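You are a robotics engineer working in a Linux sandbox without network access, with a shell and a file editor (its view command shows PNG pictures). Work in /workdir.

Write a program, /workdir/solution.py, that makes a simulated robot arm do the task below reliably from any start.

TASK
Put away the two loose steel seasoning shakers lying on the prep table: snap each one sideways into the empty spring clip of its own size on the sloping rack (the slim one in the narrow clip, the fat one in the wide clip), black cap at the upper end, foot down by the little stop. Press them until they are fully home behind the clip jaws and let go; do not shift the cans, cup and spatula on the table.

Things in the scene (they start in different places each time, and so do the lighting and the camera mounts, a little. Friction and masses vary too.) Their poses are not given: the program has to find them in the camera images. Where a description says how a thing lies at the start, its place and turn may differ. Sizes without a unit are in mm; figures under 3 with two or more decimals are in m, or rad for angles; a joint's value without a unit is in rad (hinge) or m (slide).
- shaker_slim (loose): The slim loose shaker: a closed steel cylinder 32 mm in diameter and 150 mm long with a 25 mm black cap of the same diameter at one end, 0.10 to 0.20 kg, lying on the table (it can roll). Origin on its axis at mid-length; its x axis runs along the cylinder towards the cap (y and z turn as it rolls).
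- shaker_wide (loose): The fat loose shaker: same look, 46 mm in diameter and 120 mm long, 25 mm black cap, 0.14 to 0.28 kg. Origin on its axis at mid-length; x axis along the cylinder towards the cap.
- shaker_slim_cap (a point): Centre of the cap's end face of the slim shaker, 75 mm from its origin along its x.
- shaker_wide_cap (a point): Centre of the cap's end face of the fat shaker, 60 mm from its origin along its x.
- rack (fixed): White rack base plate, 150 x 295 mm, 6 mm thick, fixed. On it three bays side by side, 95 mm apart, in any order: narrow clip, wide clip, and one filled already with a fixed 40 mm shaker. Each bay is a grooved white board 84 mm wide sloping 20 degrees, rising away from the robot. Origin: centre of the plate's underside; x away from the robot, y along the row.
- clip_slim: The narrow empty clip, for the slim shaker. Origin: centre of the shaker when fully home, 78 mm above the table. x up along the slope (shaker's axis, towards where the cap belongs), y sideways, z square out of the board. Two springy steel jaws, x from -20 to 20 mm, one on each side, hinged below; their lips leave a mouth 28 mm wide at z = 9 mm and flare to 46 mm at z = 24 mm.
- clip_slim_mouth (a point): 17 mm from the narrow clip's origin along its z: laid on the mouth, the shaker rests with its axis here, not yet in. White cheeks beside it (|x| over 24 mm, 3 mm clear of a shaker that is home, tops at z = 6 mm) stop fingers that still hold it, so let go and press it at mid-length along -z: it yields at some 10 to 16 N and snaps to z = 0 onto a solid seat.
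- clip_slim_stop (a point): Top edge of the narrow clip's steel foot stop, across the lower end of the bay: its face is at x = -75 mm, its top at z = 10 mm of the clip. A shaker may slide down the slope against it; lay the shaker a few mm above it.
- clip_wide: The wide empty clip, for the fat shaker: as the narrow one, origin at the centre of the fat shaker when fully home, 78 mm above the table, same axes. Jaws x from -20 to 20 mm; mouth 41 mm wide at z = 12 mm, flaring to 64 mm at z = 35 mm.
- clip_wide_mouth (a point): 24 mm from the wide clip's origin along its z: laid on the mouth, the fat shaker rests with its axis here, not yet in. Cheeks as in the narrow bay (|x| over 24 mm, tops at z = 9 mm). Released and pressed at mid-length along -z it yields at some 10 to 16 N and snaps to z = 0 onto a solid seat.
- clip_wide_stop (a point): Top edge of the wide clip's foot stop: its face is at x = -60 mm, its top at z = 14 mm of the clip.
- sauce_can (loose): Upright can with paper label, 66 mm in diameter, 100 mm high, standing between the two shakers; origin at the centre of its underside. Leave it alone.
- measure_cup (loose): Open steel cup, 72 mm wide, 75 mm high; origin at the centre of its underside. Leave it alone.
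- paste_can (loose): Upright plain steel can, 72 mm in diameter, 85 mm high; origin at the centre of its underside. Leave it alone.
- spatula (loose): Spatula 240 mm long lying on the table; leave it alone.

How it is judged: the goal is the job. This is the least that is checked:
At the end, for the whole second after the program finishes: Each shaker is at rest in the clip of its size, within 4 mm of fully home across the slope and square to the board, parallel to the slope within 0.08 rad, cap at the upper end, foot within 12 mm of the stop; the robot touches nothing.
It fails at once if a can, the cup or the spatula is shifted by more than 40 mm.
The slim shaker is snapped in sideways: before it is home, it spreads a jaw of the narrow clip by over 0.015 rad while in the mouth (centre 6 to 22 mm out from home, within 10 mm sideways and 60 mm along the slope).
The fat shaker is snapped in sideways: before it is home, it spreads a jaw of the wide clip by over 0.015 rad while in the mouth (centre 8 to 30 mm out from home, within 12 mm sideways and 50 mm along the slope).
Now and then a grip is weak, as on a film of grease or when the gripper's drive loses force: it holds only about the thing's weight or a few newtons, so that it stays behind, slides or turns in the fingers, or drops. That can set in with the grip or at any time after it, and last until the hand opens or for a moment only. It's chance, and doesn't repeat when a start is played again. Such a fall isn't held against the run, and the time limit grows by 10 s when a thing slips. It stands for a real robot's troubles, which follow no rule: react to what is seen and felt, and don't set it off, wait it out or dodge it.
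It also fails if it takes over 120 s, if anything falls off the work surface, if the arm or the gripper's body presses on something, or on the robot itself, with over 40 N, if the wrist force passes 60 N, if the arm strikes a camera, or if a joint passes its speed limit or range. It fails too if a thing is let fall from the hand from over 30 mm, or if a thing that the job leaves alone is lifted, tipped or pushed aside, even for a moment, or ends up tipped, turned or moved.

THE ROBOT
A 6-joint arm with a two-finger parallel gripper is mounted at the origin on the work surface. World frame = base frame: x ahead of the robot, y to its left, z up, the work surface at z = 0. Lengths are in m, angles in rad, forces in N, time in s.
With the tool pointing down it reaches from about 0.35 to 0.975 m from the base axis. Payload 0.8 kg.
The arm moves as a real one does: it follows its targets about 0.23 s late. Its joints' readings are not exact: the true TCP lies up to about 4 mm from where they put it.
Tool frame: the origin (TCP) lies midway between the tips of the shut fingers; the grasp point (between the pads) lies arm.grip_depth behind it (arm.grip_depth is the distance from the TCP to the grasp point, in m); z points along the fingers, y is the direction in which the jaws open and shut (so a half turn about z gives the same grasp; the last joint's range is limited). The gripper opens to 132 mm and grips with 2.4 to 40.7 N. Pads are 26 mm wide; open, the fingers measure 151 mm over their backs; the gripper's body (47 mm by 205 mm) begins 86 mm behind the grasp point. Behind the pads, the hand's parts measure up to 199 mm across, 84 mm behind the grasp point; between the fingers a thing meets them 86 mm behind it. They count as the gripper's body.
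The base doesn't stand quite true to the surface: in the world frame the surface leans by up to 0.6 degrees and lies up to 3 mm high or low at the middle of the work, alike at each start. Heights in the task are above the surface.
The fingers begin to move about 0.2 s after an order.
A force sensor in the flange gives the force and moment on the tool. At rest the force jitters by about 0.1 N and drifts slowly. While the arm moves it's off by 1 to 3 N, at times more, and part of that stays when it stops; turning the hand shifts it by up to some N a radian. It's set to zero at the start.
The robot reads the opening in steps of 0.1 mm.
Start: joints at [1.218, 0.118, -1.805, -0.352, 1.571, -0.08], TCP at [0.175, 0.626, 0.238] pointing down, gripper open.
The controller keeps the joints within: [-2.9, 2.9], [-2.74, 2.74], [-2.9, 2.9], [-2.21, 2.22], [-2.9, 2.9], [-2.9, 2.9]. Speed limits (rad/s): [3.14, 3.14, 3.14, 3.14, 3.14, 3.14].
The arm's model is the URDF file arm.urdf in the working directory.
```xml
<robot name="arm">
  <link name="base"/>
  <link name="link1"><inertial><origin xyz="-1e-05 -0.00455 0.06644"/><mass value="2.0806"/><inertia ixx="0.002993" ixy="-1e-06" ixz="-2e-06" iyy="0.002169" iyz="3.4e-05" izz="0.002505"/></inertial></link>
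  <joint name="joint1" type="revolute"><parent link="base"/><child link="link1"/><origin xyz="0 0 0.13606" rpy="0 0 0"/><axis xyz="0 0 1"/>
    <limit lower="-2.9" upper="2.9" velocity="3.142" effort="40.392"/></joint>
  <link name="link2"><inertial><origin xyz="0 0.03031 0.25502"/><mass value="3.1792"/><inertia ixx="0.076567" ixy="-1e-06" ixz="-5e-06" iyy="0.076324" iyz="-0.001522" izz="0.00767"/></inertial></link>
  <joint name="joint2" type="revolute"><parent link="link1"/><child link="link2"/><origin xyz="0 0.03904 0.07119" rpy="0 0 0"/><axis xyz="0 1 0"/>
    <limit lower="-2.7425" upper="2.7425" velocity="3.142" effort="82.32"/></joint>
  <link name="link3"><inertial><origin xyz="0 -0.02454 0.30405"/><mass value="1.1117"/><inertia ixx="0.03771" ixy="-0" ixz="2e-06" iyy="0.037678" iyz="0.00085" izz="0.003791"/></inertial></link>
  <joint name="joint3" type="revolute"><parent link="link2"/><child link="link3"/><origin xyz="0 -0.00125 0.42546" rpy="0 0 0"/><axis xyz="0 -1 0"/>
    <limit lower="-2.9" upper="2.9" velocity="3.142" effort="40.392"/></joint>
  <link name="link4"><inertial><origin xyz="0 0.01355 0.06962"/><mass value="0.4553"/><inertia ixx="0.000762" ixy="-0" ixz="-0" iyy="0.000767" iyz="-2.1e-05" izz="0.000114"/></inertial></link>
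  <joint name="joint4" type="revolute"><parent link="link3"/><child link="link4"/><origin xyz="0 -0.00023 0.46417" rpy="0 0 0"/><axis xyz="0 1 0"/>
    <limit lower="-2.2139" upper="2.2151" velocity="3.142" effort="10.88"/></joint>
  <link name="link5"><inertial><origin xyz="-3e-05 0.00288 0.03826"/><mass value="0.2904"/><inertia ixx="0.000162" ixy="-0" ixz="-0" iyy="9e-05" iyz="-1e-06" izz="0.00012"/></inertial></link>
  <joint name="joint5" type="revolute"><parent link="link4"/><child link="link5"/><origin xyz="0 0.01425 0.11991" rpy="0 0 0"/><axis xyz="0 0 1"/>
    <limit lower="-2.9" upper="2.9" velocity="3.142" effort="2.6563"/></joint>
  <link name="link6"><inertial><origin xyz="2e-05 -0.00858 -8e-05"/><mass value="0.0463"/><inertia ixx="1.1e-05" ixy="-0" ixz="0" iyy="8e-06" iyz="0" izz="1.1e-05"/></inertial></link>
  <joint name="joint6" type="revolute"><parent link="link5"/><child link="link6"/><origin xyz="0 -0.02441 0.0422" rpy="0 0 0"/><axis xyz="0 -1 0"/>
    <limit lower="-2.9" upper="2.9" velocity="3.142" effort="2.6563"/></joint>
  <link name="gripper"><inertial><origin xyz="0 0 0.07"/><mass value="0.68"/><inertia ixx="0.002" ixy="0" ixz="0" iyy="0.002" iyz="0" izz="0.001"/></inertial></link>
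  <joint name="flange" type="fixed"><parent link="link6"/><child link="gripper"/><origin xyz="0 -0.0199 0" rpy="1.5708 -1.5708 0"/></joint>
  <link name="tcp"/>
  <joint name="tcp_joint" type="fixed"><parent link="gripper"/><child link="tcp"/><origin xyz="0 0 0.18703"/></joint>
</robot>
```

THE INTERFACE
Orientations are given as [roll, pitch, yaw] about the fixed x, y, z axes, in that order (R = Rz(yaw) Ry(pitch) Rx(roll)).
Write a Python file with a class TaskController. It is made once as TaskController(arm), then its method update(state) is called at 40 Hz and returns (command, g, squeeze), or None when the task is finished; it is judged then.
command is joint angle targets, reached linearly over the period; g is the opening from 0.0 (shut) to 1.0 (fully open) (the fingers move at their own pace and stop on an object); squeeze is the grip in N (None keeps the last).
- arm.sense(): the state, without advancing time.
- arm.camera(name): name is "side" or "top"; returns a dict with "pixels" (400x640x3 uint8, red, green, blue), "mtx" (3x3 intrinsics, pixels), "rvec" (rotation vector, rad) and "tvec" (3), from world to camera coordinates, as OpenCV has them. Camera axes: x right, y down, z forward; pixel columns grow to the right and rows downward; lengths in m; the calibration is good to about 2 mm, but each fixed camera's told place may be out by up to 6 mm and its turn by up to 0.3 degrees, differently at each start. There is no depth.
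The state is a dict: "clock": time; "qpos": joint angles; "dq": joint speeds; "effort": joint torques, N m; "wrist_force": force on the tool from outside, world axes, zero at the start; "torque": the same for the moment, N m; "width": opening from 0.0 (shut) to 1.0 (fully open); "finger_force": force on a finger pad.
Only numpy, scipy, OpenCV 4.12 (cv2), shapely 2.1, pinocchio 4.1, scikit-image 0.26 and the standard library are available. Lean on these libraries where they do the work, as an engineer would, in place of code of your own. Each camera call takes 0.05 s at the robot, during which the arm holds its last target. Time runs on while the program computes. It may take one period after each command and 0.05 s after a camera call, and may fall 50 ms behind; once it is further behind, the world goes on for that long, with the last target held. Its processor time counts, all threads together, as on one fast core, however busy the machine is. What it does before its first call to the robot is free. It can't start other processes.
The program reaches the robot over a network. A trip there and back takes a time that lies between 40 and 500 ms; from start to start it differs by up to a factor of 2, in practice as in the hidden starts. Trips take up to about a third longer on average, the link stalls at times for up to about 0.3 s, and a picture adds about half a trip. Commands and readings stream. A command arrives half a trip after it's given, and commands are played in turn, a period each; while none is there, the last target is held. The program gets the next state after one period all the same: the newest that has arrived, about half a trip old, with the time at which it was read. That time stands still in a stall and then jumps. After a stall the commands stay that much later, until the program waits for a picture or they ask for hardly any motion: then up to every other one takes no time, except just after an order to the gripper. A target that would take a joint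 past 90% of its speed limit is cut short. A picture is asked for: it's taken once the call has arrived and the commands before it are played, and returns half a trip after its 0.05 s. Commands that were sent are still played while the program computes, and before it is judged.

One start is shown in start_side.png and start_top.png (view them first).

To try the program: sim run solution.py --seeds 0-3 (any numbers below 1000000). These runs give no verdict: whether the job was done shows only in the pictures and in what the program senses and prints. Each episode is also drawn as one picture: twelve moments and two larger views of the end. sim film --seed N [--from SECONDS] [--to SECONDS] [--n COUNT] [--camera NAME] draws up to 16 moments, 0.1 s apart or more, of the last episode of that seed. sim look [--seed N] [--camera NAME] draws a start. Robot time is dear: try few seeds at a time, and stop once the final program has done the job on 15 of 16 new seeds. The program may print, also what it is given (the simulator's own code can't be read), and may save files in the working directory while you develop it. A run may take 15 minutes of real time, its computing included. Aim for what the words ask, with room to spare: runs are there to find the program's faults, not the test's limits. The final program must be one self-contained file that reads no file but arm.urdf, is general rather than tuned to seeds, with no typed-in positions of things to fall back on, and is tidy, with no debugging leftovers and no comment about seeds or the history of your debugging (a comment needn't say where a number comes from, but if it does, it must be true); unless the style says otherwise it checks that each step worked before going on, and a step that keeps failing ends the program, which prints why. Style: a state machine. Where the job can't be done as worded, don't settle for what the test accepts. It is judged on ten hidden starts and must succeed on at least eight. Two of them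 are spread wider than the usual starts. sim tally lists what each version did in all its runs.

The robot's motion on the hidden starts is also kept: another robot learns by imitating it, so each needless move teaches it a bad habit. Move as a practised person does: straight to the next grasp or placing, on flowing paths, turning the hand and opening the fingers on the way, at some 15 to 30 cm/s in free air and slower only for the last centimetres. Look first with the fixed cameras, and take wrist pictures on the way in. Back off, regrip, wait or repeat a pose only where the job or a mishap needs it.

View /workdir/start_side.png

View /workdir/start_top.png

```bash
cd /workdir; ls -la; sim --help; cat arm.urdf | head -50; nproc; python -V
```

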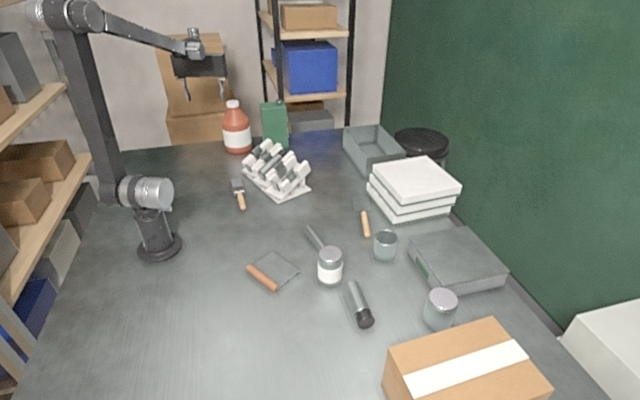

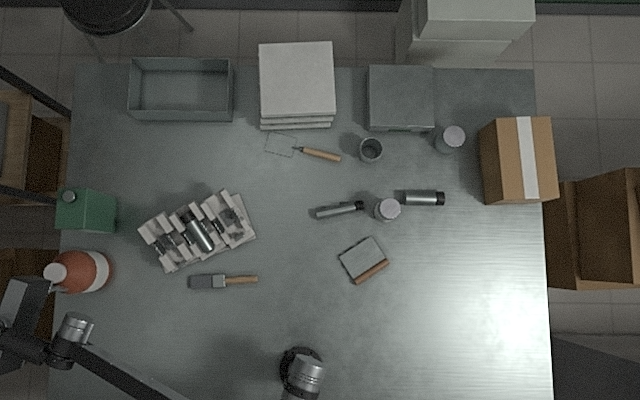

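```text
total 740
drwxr-xr-x  3 agent agent   4096 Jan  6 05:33 .
drwxr-xr-x 23 root  root    4096 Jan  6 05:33 ..
-rw-r--r--  1 agent agent   3028 Jan  1  1970 arm.urdf
drwxr-xr-x  2 agent agent   4096 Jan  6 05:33 pics
-rw-r--r--  1 agent agent 349899 Jan  1  1970 start_side.png
-rw-r--r--  1 agent agent 388340 Jan  1  1970 start_top.png
usage: sim [-h] {run,look,film,tally} ...

positional arguments:
  {run,look,film,tally}

options:
  -h, --help            show this help message and exit
<robot name="arm">
  <link name="base"/>
  <link name="link1"><inertial><origin xyz="-1e-05 -0.00455 0.06644"/><mass value="2.0806"/><inertia ixx="0.002993" ixy="-1e-06" ixz="-2e-06" iyy="0.002169" iyz="3.4e-05" izz="0.002505"/></inertial></link>
  <joint name="joint1" type="revolute"><parent link="base"/><child link="link1"/><origin xyz="0 0 0.13606" rpy="0 0 0"/><axis xyz="0 0 1"/>
    <limit lower="-2.9" upper="2.9" velocity="3.142" effort="40.392"/></joint>
  <link name="link2"><inertial><origin xyz="0 0.03031 0.25502"/><mass value="3.1792"/><inertia ixx="0.076567" ixy="-1e-06" ixz="-5e-06" iyy="0.076324" iyz="-0.001522" izz="0.00767"/></inertial></link>
  <joint name="joint2" type="revolute"><parent link="link1"/><child link="link2"/><origin xyz="0 0.03904 0.07119" rpy="0 0 0"/><axis xyz="0 1 0"/>
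    <limit lower="-2.7425" upper="2.7425" velocity="3.142" effort="82.32"/></joint>
  <link name="link3"><inertial><origin xyz="0 -0.02454 0.30405"/><mass value="1.1117"/><inertia ixx="0.03771" ixy="-0" ixz="2e-06" iyy="0.037678" iyz="0.00085" izz="0.003791"/></inertial></link>
  <joint name="joint3" type="revolute"><parent link="link2"/><child link="link3"/><origin xyz="0 -0.00125 0.42546" rpy="0 0 0"/><axis xyz="0 -1 0"/>
    <limit lower="-2.9" upper="2.9" velocity="3.142" effort="40.392"/></joint>
  <link name="link4"><inertial><origin xyz="0 0.01355 0.06962"/><mass value="0.4553"/><inertia ixx="0.000762" ixy="-0" ixz="-0" iyy="0.000767" iyz="-2.1e-05" izz="0.000114"/></inertial></link>
  <joint name="joint4" type="revolute"><parent link="link3"/><child link="link4"/><origin xyz="0 -0.00023 0.46417" rpy="0 0 0"/><axis xyz="0 1 0"/>
    <limit lower="-2.2139" upper="2.2151" velocity="3.142" effort="10.88"/></joint>
  <link name="link5"><inertial><origin xyz="-3e-05 0.00288 0.03826"/><mass value="0.2904"/><inertia ixx="0.000162" ixy="-0" ixz="-0" iyy="9e-05" iyz="-1e-06" izz="0.00012"/></inertial></link>
  <joint name="joint5" type="revolute"><parent link="link4"/><child link="link5"/><origin xyz="0 0.01425 0.11991" rpy="0 0 0"/><axis xyz="0 0 1"/>
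    <limit lower="-2.9" upper="2.9" velocity="3.142" effort="2.6563"/></joint>
  <link name="link6"><inertial><origin xyz="2e-05 -0.00858 -8e-05"/><mass value="0.0463"/><inertia ixx="1.1e-05" ixy="-0" ixz="0" iyy="8e-06" iyz="0" izz="1.1e-05"/></inertial></link>
  <joint name="joint6" type="revolute"><parent link="link5"/><child link="link6"/><origin xyz="0 -0.02441 0.0422" rpy="0 0 0"/><axis xyz="0 -1 0"/>
    <limit lower="-2.9" upper="2.9" velocity="3.142" effort="2.6563"/></joint>
  <link name="gripper"><inertial><origin xyz="0 0 0.07"/><mass value="0.68"/><inertia ixx="0.002" ixy="0" ixz="0" iyy="0.002" iyz="0" izz="0.001"/></inertial></link>
  <joint name="flange" type="fixed"><parent link="link6"/><child link="gripper"/><origin xyz="0 -0.0199 0" rpy="1.5708 -1.5708 0"/></joint>
  <link name="tcp"/>
  <joint name="tcp_joint" type="fixed"><parent link="gripper"/><child link="tcp"/><origin xyz="0 0 0.18703"/></joint>
</robot>4
Python 3.13.15
```

```bash
cd /workdir; for c in run look film tally; do sim $c --help; done; ls pics; sim tally; python -c "import cv2,pinocchio,matplotlib; print('ok')"; pip list 2>/dev/null
```

```text
usage: sim run [-h] [--seeds SEEDS] [--film] program

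positional arguments:
  program

options:
  -h, --help     show this help message and exit
  --seeds SEEDS
  --film
usage: sim look [-h] [--seed SEED] [--camera CAMERA]

options:
  -h, --help       show this help message and exit
  --seed SEED
  --camera CAMERA
usage: sim film [-h] [--seed SEED] [--from START] [--to STOP] [--n N]
                [--camera CAMERA]

options:
  -h, --help       show this help message and exit
  --seed SEED
  --from START
  --to STOP
  --n N
  --camera CAMERA
usage: sim tally [-h] [program]

positional arguments:
  program

options:
  -h, --help  show this help message and exit
no runs yet
Traceback (most recent call last):
  File "<string>", line 1, in <module>
    import cv2,pinocchio,matplotlib; print('ok')
    ^^^^^^^^^^^^^^^^^^^^^^^^^^^^^^^
ModuleNotFoundError: No module named 'matplotlib'
```

```bash
cd /workdir; mkdir -p data dev; cat > dev/capture.py <<'E'
import numpy as np, time, os, pickle
class TaskController:
    def __init__(s, arm):
        s.arm=arm
        print([a for a in dir(arm) if not a.startswith('_')], arm.grip_depth)
        st=arm.sense(); print(st)
        d={}
        for k in range(2):
          for n in ('top','side'):
            d[n+str(k)]=arm.camera(n); print(arm.sense()['clock'])
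        print({k:v for k,v in d['top0'].items() if k!='pixels'},{k:v for k,v in d['side0'].items() if k!='pixels'})
        i=len(os.listdir('data'))
        pickle.dump(d,open('data/c%d.pkl'%time.time_ns(),'wb'))
    def update(s,st): return None
E
sim run dev/capture.py --seeds 0; ls data pics; sim look --seed 1; ls pics
```

```text
seed 0: ran (2.72 s)
  peaks (forces smoothed over 0.04 s; joint_speed as a share of its limit): {'wrist_N': 0.6, 'joint_speed': 0.01}
  printed:
    ['MotionError', 'camera', 'grip_depth', 'sense'] 0.0115
    {'clock': 0.0, 'qpos': array([ 1.22081061,  0.12562603, -1.80555863, -0.3370034 ,  1.57556102,
           -0.08008738]), 'dq': array([ 0.00036343, -0.00951145,  0.02952222, -0.03962641,  0.00329913,
           -0.0012424 ]), 'effort': array([-2.20150520e-02, -1.20420259e+01,  1.41637900e+01, -1.80318925e+00,
           -1.03878041e-02,  2.07175811e-02]), 'wrist_force': array([0., 0., 0.]), 'torque': array([-3.88565022e-05, -5.46723400e-04,  3.30718670e-04]), 'finger_force': 0.0, 'width': 0.9995163971588332}
    0.2667
    0.6083
    0.9583
    1.3167
    {'mtx': array([[448.88243223,   0.        , 305.99636909],
           [  0.        , 448.88243223, 196.92641041],
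           [  0.        ,   0.        ,   1.        ]]), 'rvec': array([ 2.12573887, -2.14138815,  0.1803598 ]), 'tvec': array([-0.00923151,  0.53567467,  1.30828998])} {'mtx': array([[352.29679958,   0.        , 324.39831992],
           [  0.        , 352.29679958, 201.1133754 ],
           [  0.        ,   0.        ,   1.        ]]), 'rvec': array([ 2.14848788, -0.27009481,  0.14770096]), 'tvec': array([-0.51732378,  0.13600072,  1.08573875])}
1 run
data:
c1799213621487800490.pkl

pics:
picture: /workdir/pics/look_1.png
look_1.png
```

```bash
cd /workdir; sim run dev/capture.py --seeds 1-11 | grep -E "seed|rvec|^ +[01]\.[0-9]+$" | cut -c1-200; cat > dev/ld.py <<'E'
import pickle,glob,numpy as np,cv2
F=sorted(glob.glob('/workdir/data/c*.pkl'))
def ld(i): return pickle.load(open(F[i],'rb'))
E
cd dev; python -c "
from ld import *
for n in ('top','side'):
  ims=[ld(i)[n+'0']['pixels'][...,::-1] for i in range(12)]
  cv2.imwrite('../pics/all_%s.png'%n,np.vstack([np.hstack(ims[r*3:r*3+3]) for r in range(4)]))
  for i in range(12):
    c=ld(i)[n+'0'];R=cv2.Rodrigues(c['rvec'])[0];print(n,-R.T@c['tvec'],c['mtx'][0,0], np.std(ld(i)[n+'0']['pixels']*1.-ld(i)[n+'1']['pixels']))
"
```

View /workdir/pics/all_top.png

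View /workdir/pics/all_side.png

```text
seed 1: ran (3.23 s)
    0.3167
    0.8167
    1.2917
    1.775
           [  0.        ,   0.        ,   1.        ]]), 'rvec': array([ 2.105485  , -2.1490358 ,  0.18226282]), 'tvec': array([0.01346489, 0.53149434, 1.32823706])} {'mtx': array([[352.29679958,   0.
           [  0.        ,   0.        ,   1.        ]]), 'rvec': array([ 2.15552703, -0.3100496 ,  0.12462573]), 'tvec': array([-0.50691397,  0.15962827,  1.08486084])}
seed 2: ran (2.8 s)
    0.2667
    0.6417
    1.0083
    1.3917
           [  0.        ,   0.        ,   1.        ]]), 'rvec': array([ 2.15857436, -2.12332886,  0.20754799]), 'tvec': array([-0.02063579,  0.539071  ,  1.33331824])} {'mtx': array([[352.29679958,  
           [  0.        ,   0.        ,   1.        ]]), 'rvec': array([ 2.18170786, -0.29138103,  0.15834508]), 'tvec': array([-0.52627601,  0.14056641,  1.0889677 ])}
seed 3: ran (3.43 s)
    0.35
    0.8917
    1.4167
    1.9667
           [  0.        ,   0.        ,   1.        ]]), 'rvec': array([ 2.16611412, -2.11758373,  0.14698663]), 'tvec': array([9.10303941e-04, 5.16360711e-01, 1.34620761e+00])} {'mtx': array([[352.29
           [  0.        ,   0.        ,   1.        ]]), 'rvec': array([ 2.15328352, -0.28359646,  0.15758035]), 'tvec': array([-0.50418006,  0.14293163,  1.06593023])}
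seed 4: ran (2.78 s)
    0.2667
    0.6167
    0.9917
    1.3583
           [  0.        ,   0.        ,   1.        ]]), 'rvec': array([ 2.13356227, -2.11105024,  0.17332632]), 'tvec': array([4.47605838e-04, 5.35048493e-01, 1.33074052e+00])} {'mtx': array([[352.29
           [  0.        ,   0.        ,   1.        ]]), 'rvec': array([ 2.16688264, -0.23040212,  0.11493711]), 'tvec': array([-0.49500214,  0.12889035,  1.13090697])}
seed 5: ran (3.39 s)
    0.3667
    0.8833
    1.3917
    1.9417
           [  0.        ,   0.        ,   1.        ]]), 'rvec': array([ 2.12553851, -2.15760305,  0.19177506]), 'tvec': array([-0.00217315,  0.52553791,  1.32349462])} {'mtx': array([[352.29679958,  
           [  0.        ,   0.        ,   1.        ]]), 'rvec': array([ 2.13931307, -0.31457425,  0.13225023]), 'tvec': array([-0.49799079,  0.17802224,  1.0882209 ])}
seed 6: ran (2.87 s)
    0.275
    0.6667
    0.95
    1.4417
           [  0.        ,   0.        ,   1.        ]]), 'rvec': array([ 2.15509869, -2.12770281,  0.16691408]), 'tvec': array([-0.02254189,  0.53883251,  1.32683262])} {'mtx': array([[352.29679958,  
           [  0.        ,   0.        ,   1.        ]]), 'rvec': array([ 2.14908864, -0.22869398,  0.1532167 ]), 'tvec': array([-0.50860009,  0.1362037 ,  1.09822387])}
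seed 7: ran (2.8 s)
    0.2667
    0.6417
    1.0
    1.3917
           [  0.        ,   0.        ,   1.        ]]), 'rvec': array([ 2.15072373, -2.09045408,  0.17680212]), 'tvec': array([-0.00377336,  0.53128598,  1.31083767])} {'mtx': array([[352.29679958,  
           [  0.        ,   0.        ,   1.        ]]), 'rvec': array([ 2.15625171, -0.30183174,  0.11849341]), 'tvec': array([-0.48657263,  0.14955765,  1.11053928])}
seed 8: ran (2.72 s)
    0.2833
    0.625
    0.9667
    1.3083
           [  0.        ,   0.        ,   1.        ]]), 'rvec': array([ 2.17777741, -2.12466652,  0.18969501]), 'tvec': array([-0.03374117,  0.5331541 ,  1.3301379 ])} {'mtx': array([[352.29679958,  
           [  0.        ,   0.        ,   1.        ]]), 'rvec': array([ 2.16439073, -0.2645465 ,  0.12927026]), 'tvec': array([-0.51462833,  0.15374971,  1.11325382])}
seed 9: ran (2.85 s)
    0.2833
    0.6667
    1.05
    1.4333
           [  0.        ,   0.        ,   1.        ]]), 'rvec': array([ 2.10049442, -2.15798509,  0.18861565]), 'tvec': array([0.00859889, 0.54332476, 1.33071439])} {'mtx': array([[352.29679958,   0.
           [  0.        ,   0.        ,   1.        ]]), 'rvec': array([ 2.16709774, -0.24809805,  0.1477888 ]), 'tvec': array([-0.52017134,  0.13904825,  1.08889949])}
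seed 10: ran (3.53 s)
    0.375
    0.9083
    1.45
           [  0.        ,   0.        ,   1.        ]]), 'rvec': array([ 2.18098365, -2.12791495,  0.14991237]), 'tvec': array([-0.02880988,  0.51281142,  1.35441322])} {'mtx': array([[352.29679958,  
           [  0.        ,   0.        ,   1.        ]]), 'rvec': array([ 2.1761138 , -0.24098075,  0.14710829]), 'tvec': array([-0.5213468 ,  0.14224005,  1.0983482 ])}
seed 11: ran (3.33 s)
    0.3333
    0.8417
    1.3917
    1.8917
           [  0.        ,   0.        ,   1.        ]]), 'rvec': array([ 2.11972772, -2.13508893,  0.16381658]), 'tvec': array([0.01278923, 0.52969208, 1.3416111 ])} {'mtx': array([[352.29679958,   0.
           [  0.        ,   0.        ,   1.        ]]), 'rvec': array([ 2.17007325, -0.24233054,  0.11551313]), 'tvec': array([-0.48908105,  0.14393764,  1.12965428])}
top [ 0.30868756 -0.01202002  1.3795734 ] 448.88243223105417 4.693108381715145
top [ 0.29127487 -0.00148279  1.40072766] 448.88243223105417 4.4954412664212935
top [ 0.29234586 -0.01459135  1.40408988] 448.88243223105417 4.474182080708648
top [ 3.15761245e-01 -1.33605847e-03  1.40683944e+00] 448.88243223105417 4.897187332615
top [0.30272769 0.01546365 1.40601484] 448.88243223105417 5.2146376230459595
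top [0.30118858 0.01037528 1.39176529] 448.88243223105417 5.289801559812423
top [ 0.32836549 -0.01562642  1.39401052] 448.88243223105417 4.964773305152605
top [ 0.28800048 -0.01088312  1.38474247] 448.88243223105417 4.51816830135517
top [0.32320923 0.00698811 1.39647612] 448.88243223105417 5.657033693794493
top [ 0.30166144 -0.00218622  1.40537259] 448.88243223105417 5.171724186646311
top [ 0.29828305 -0.0096431   1.4112377 ] 448.88243223105417 4.556536736251217
top [ 0.32812668 -0.01121733  1.41083231] 448.88243223105417 5.076256219824125
side [ 0.2936553  -0.92817513  0.71917051] 352.2967995788147 4.161775153302892
side [ 0.29328581 -0.91387038  0.73361459] 352.2967995788147 3.7058798489526046
side [ 0.30898306 -0.94103774  0.74804268] 352.2967995788147 2.977284904537966
side [ 0.2732051  -0.90432206  0.71999641] 352.2967995788147 3.685546724948981
side [ 0.2896555  -0.90997556  0.75539405] 352.2967995788147 4.139497992746985
side [ 0.27633516 -0.91719054  0.73912912] 352.2967995788147 3.9559426712975334
side [ 0.29386595 -0.92763525  0.73243213] 352.2967995788147 4.821180812119574
side [ 0.27530496 -0.93246879  0.73968037] 352.2967995788147 3.363315284640501
side [ 0.30842169 -0.92658741  0.7577118 ] 352.2967995788147 3.0038963222136617
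side [ 0.30686887 -0.91168211  0.74180992] 352.2967995788147 3.685094122681074
side [ 0.30058892 -0.93032919  0.76168959] 352.2967995788147 2.684333958516967
side [ 0.31089291 -0.90939198  0.75812618] 352.2967995788147 3.7398458213045145
```

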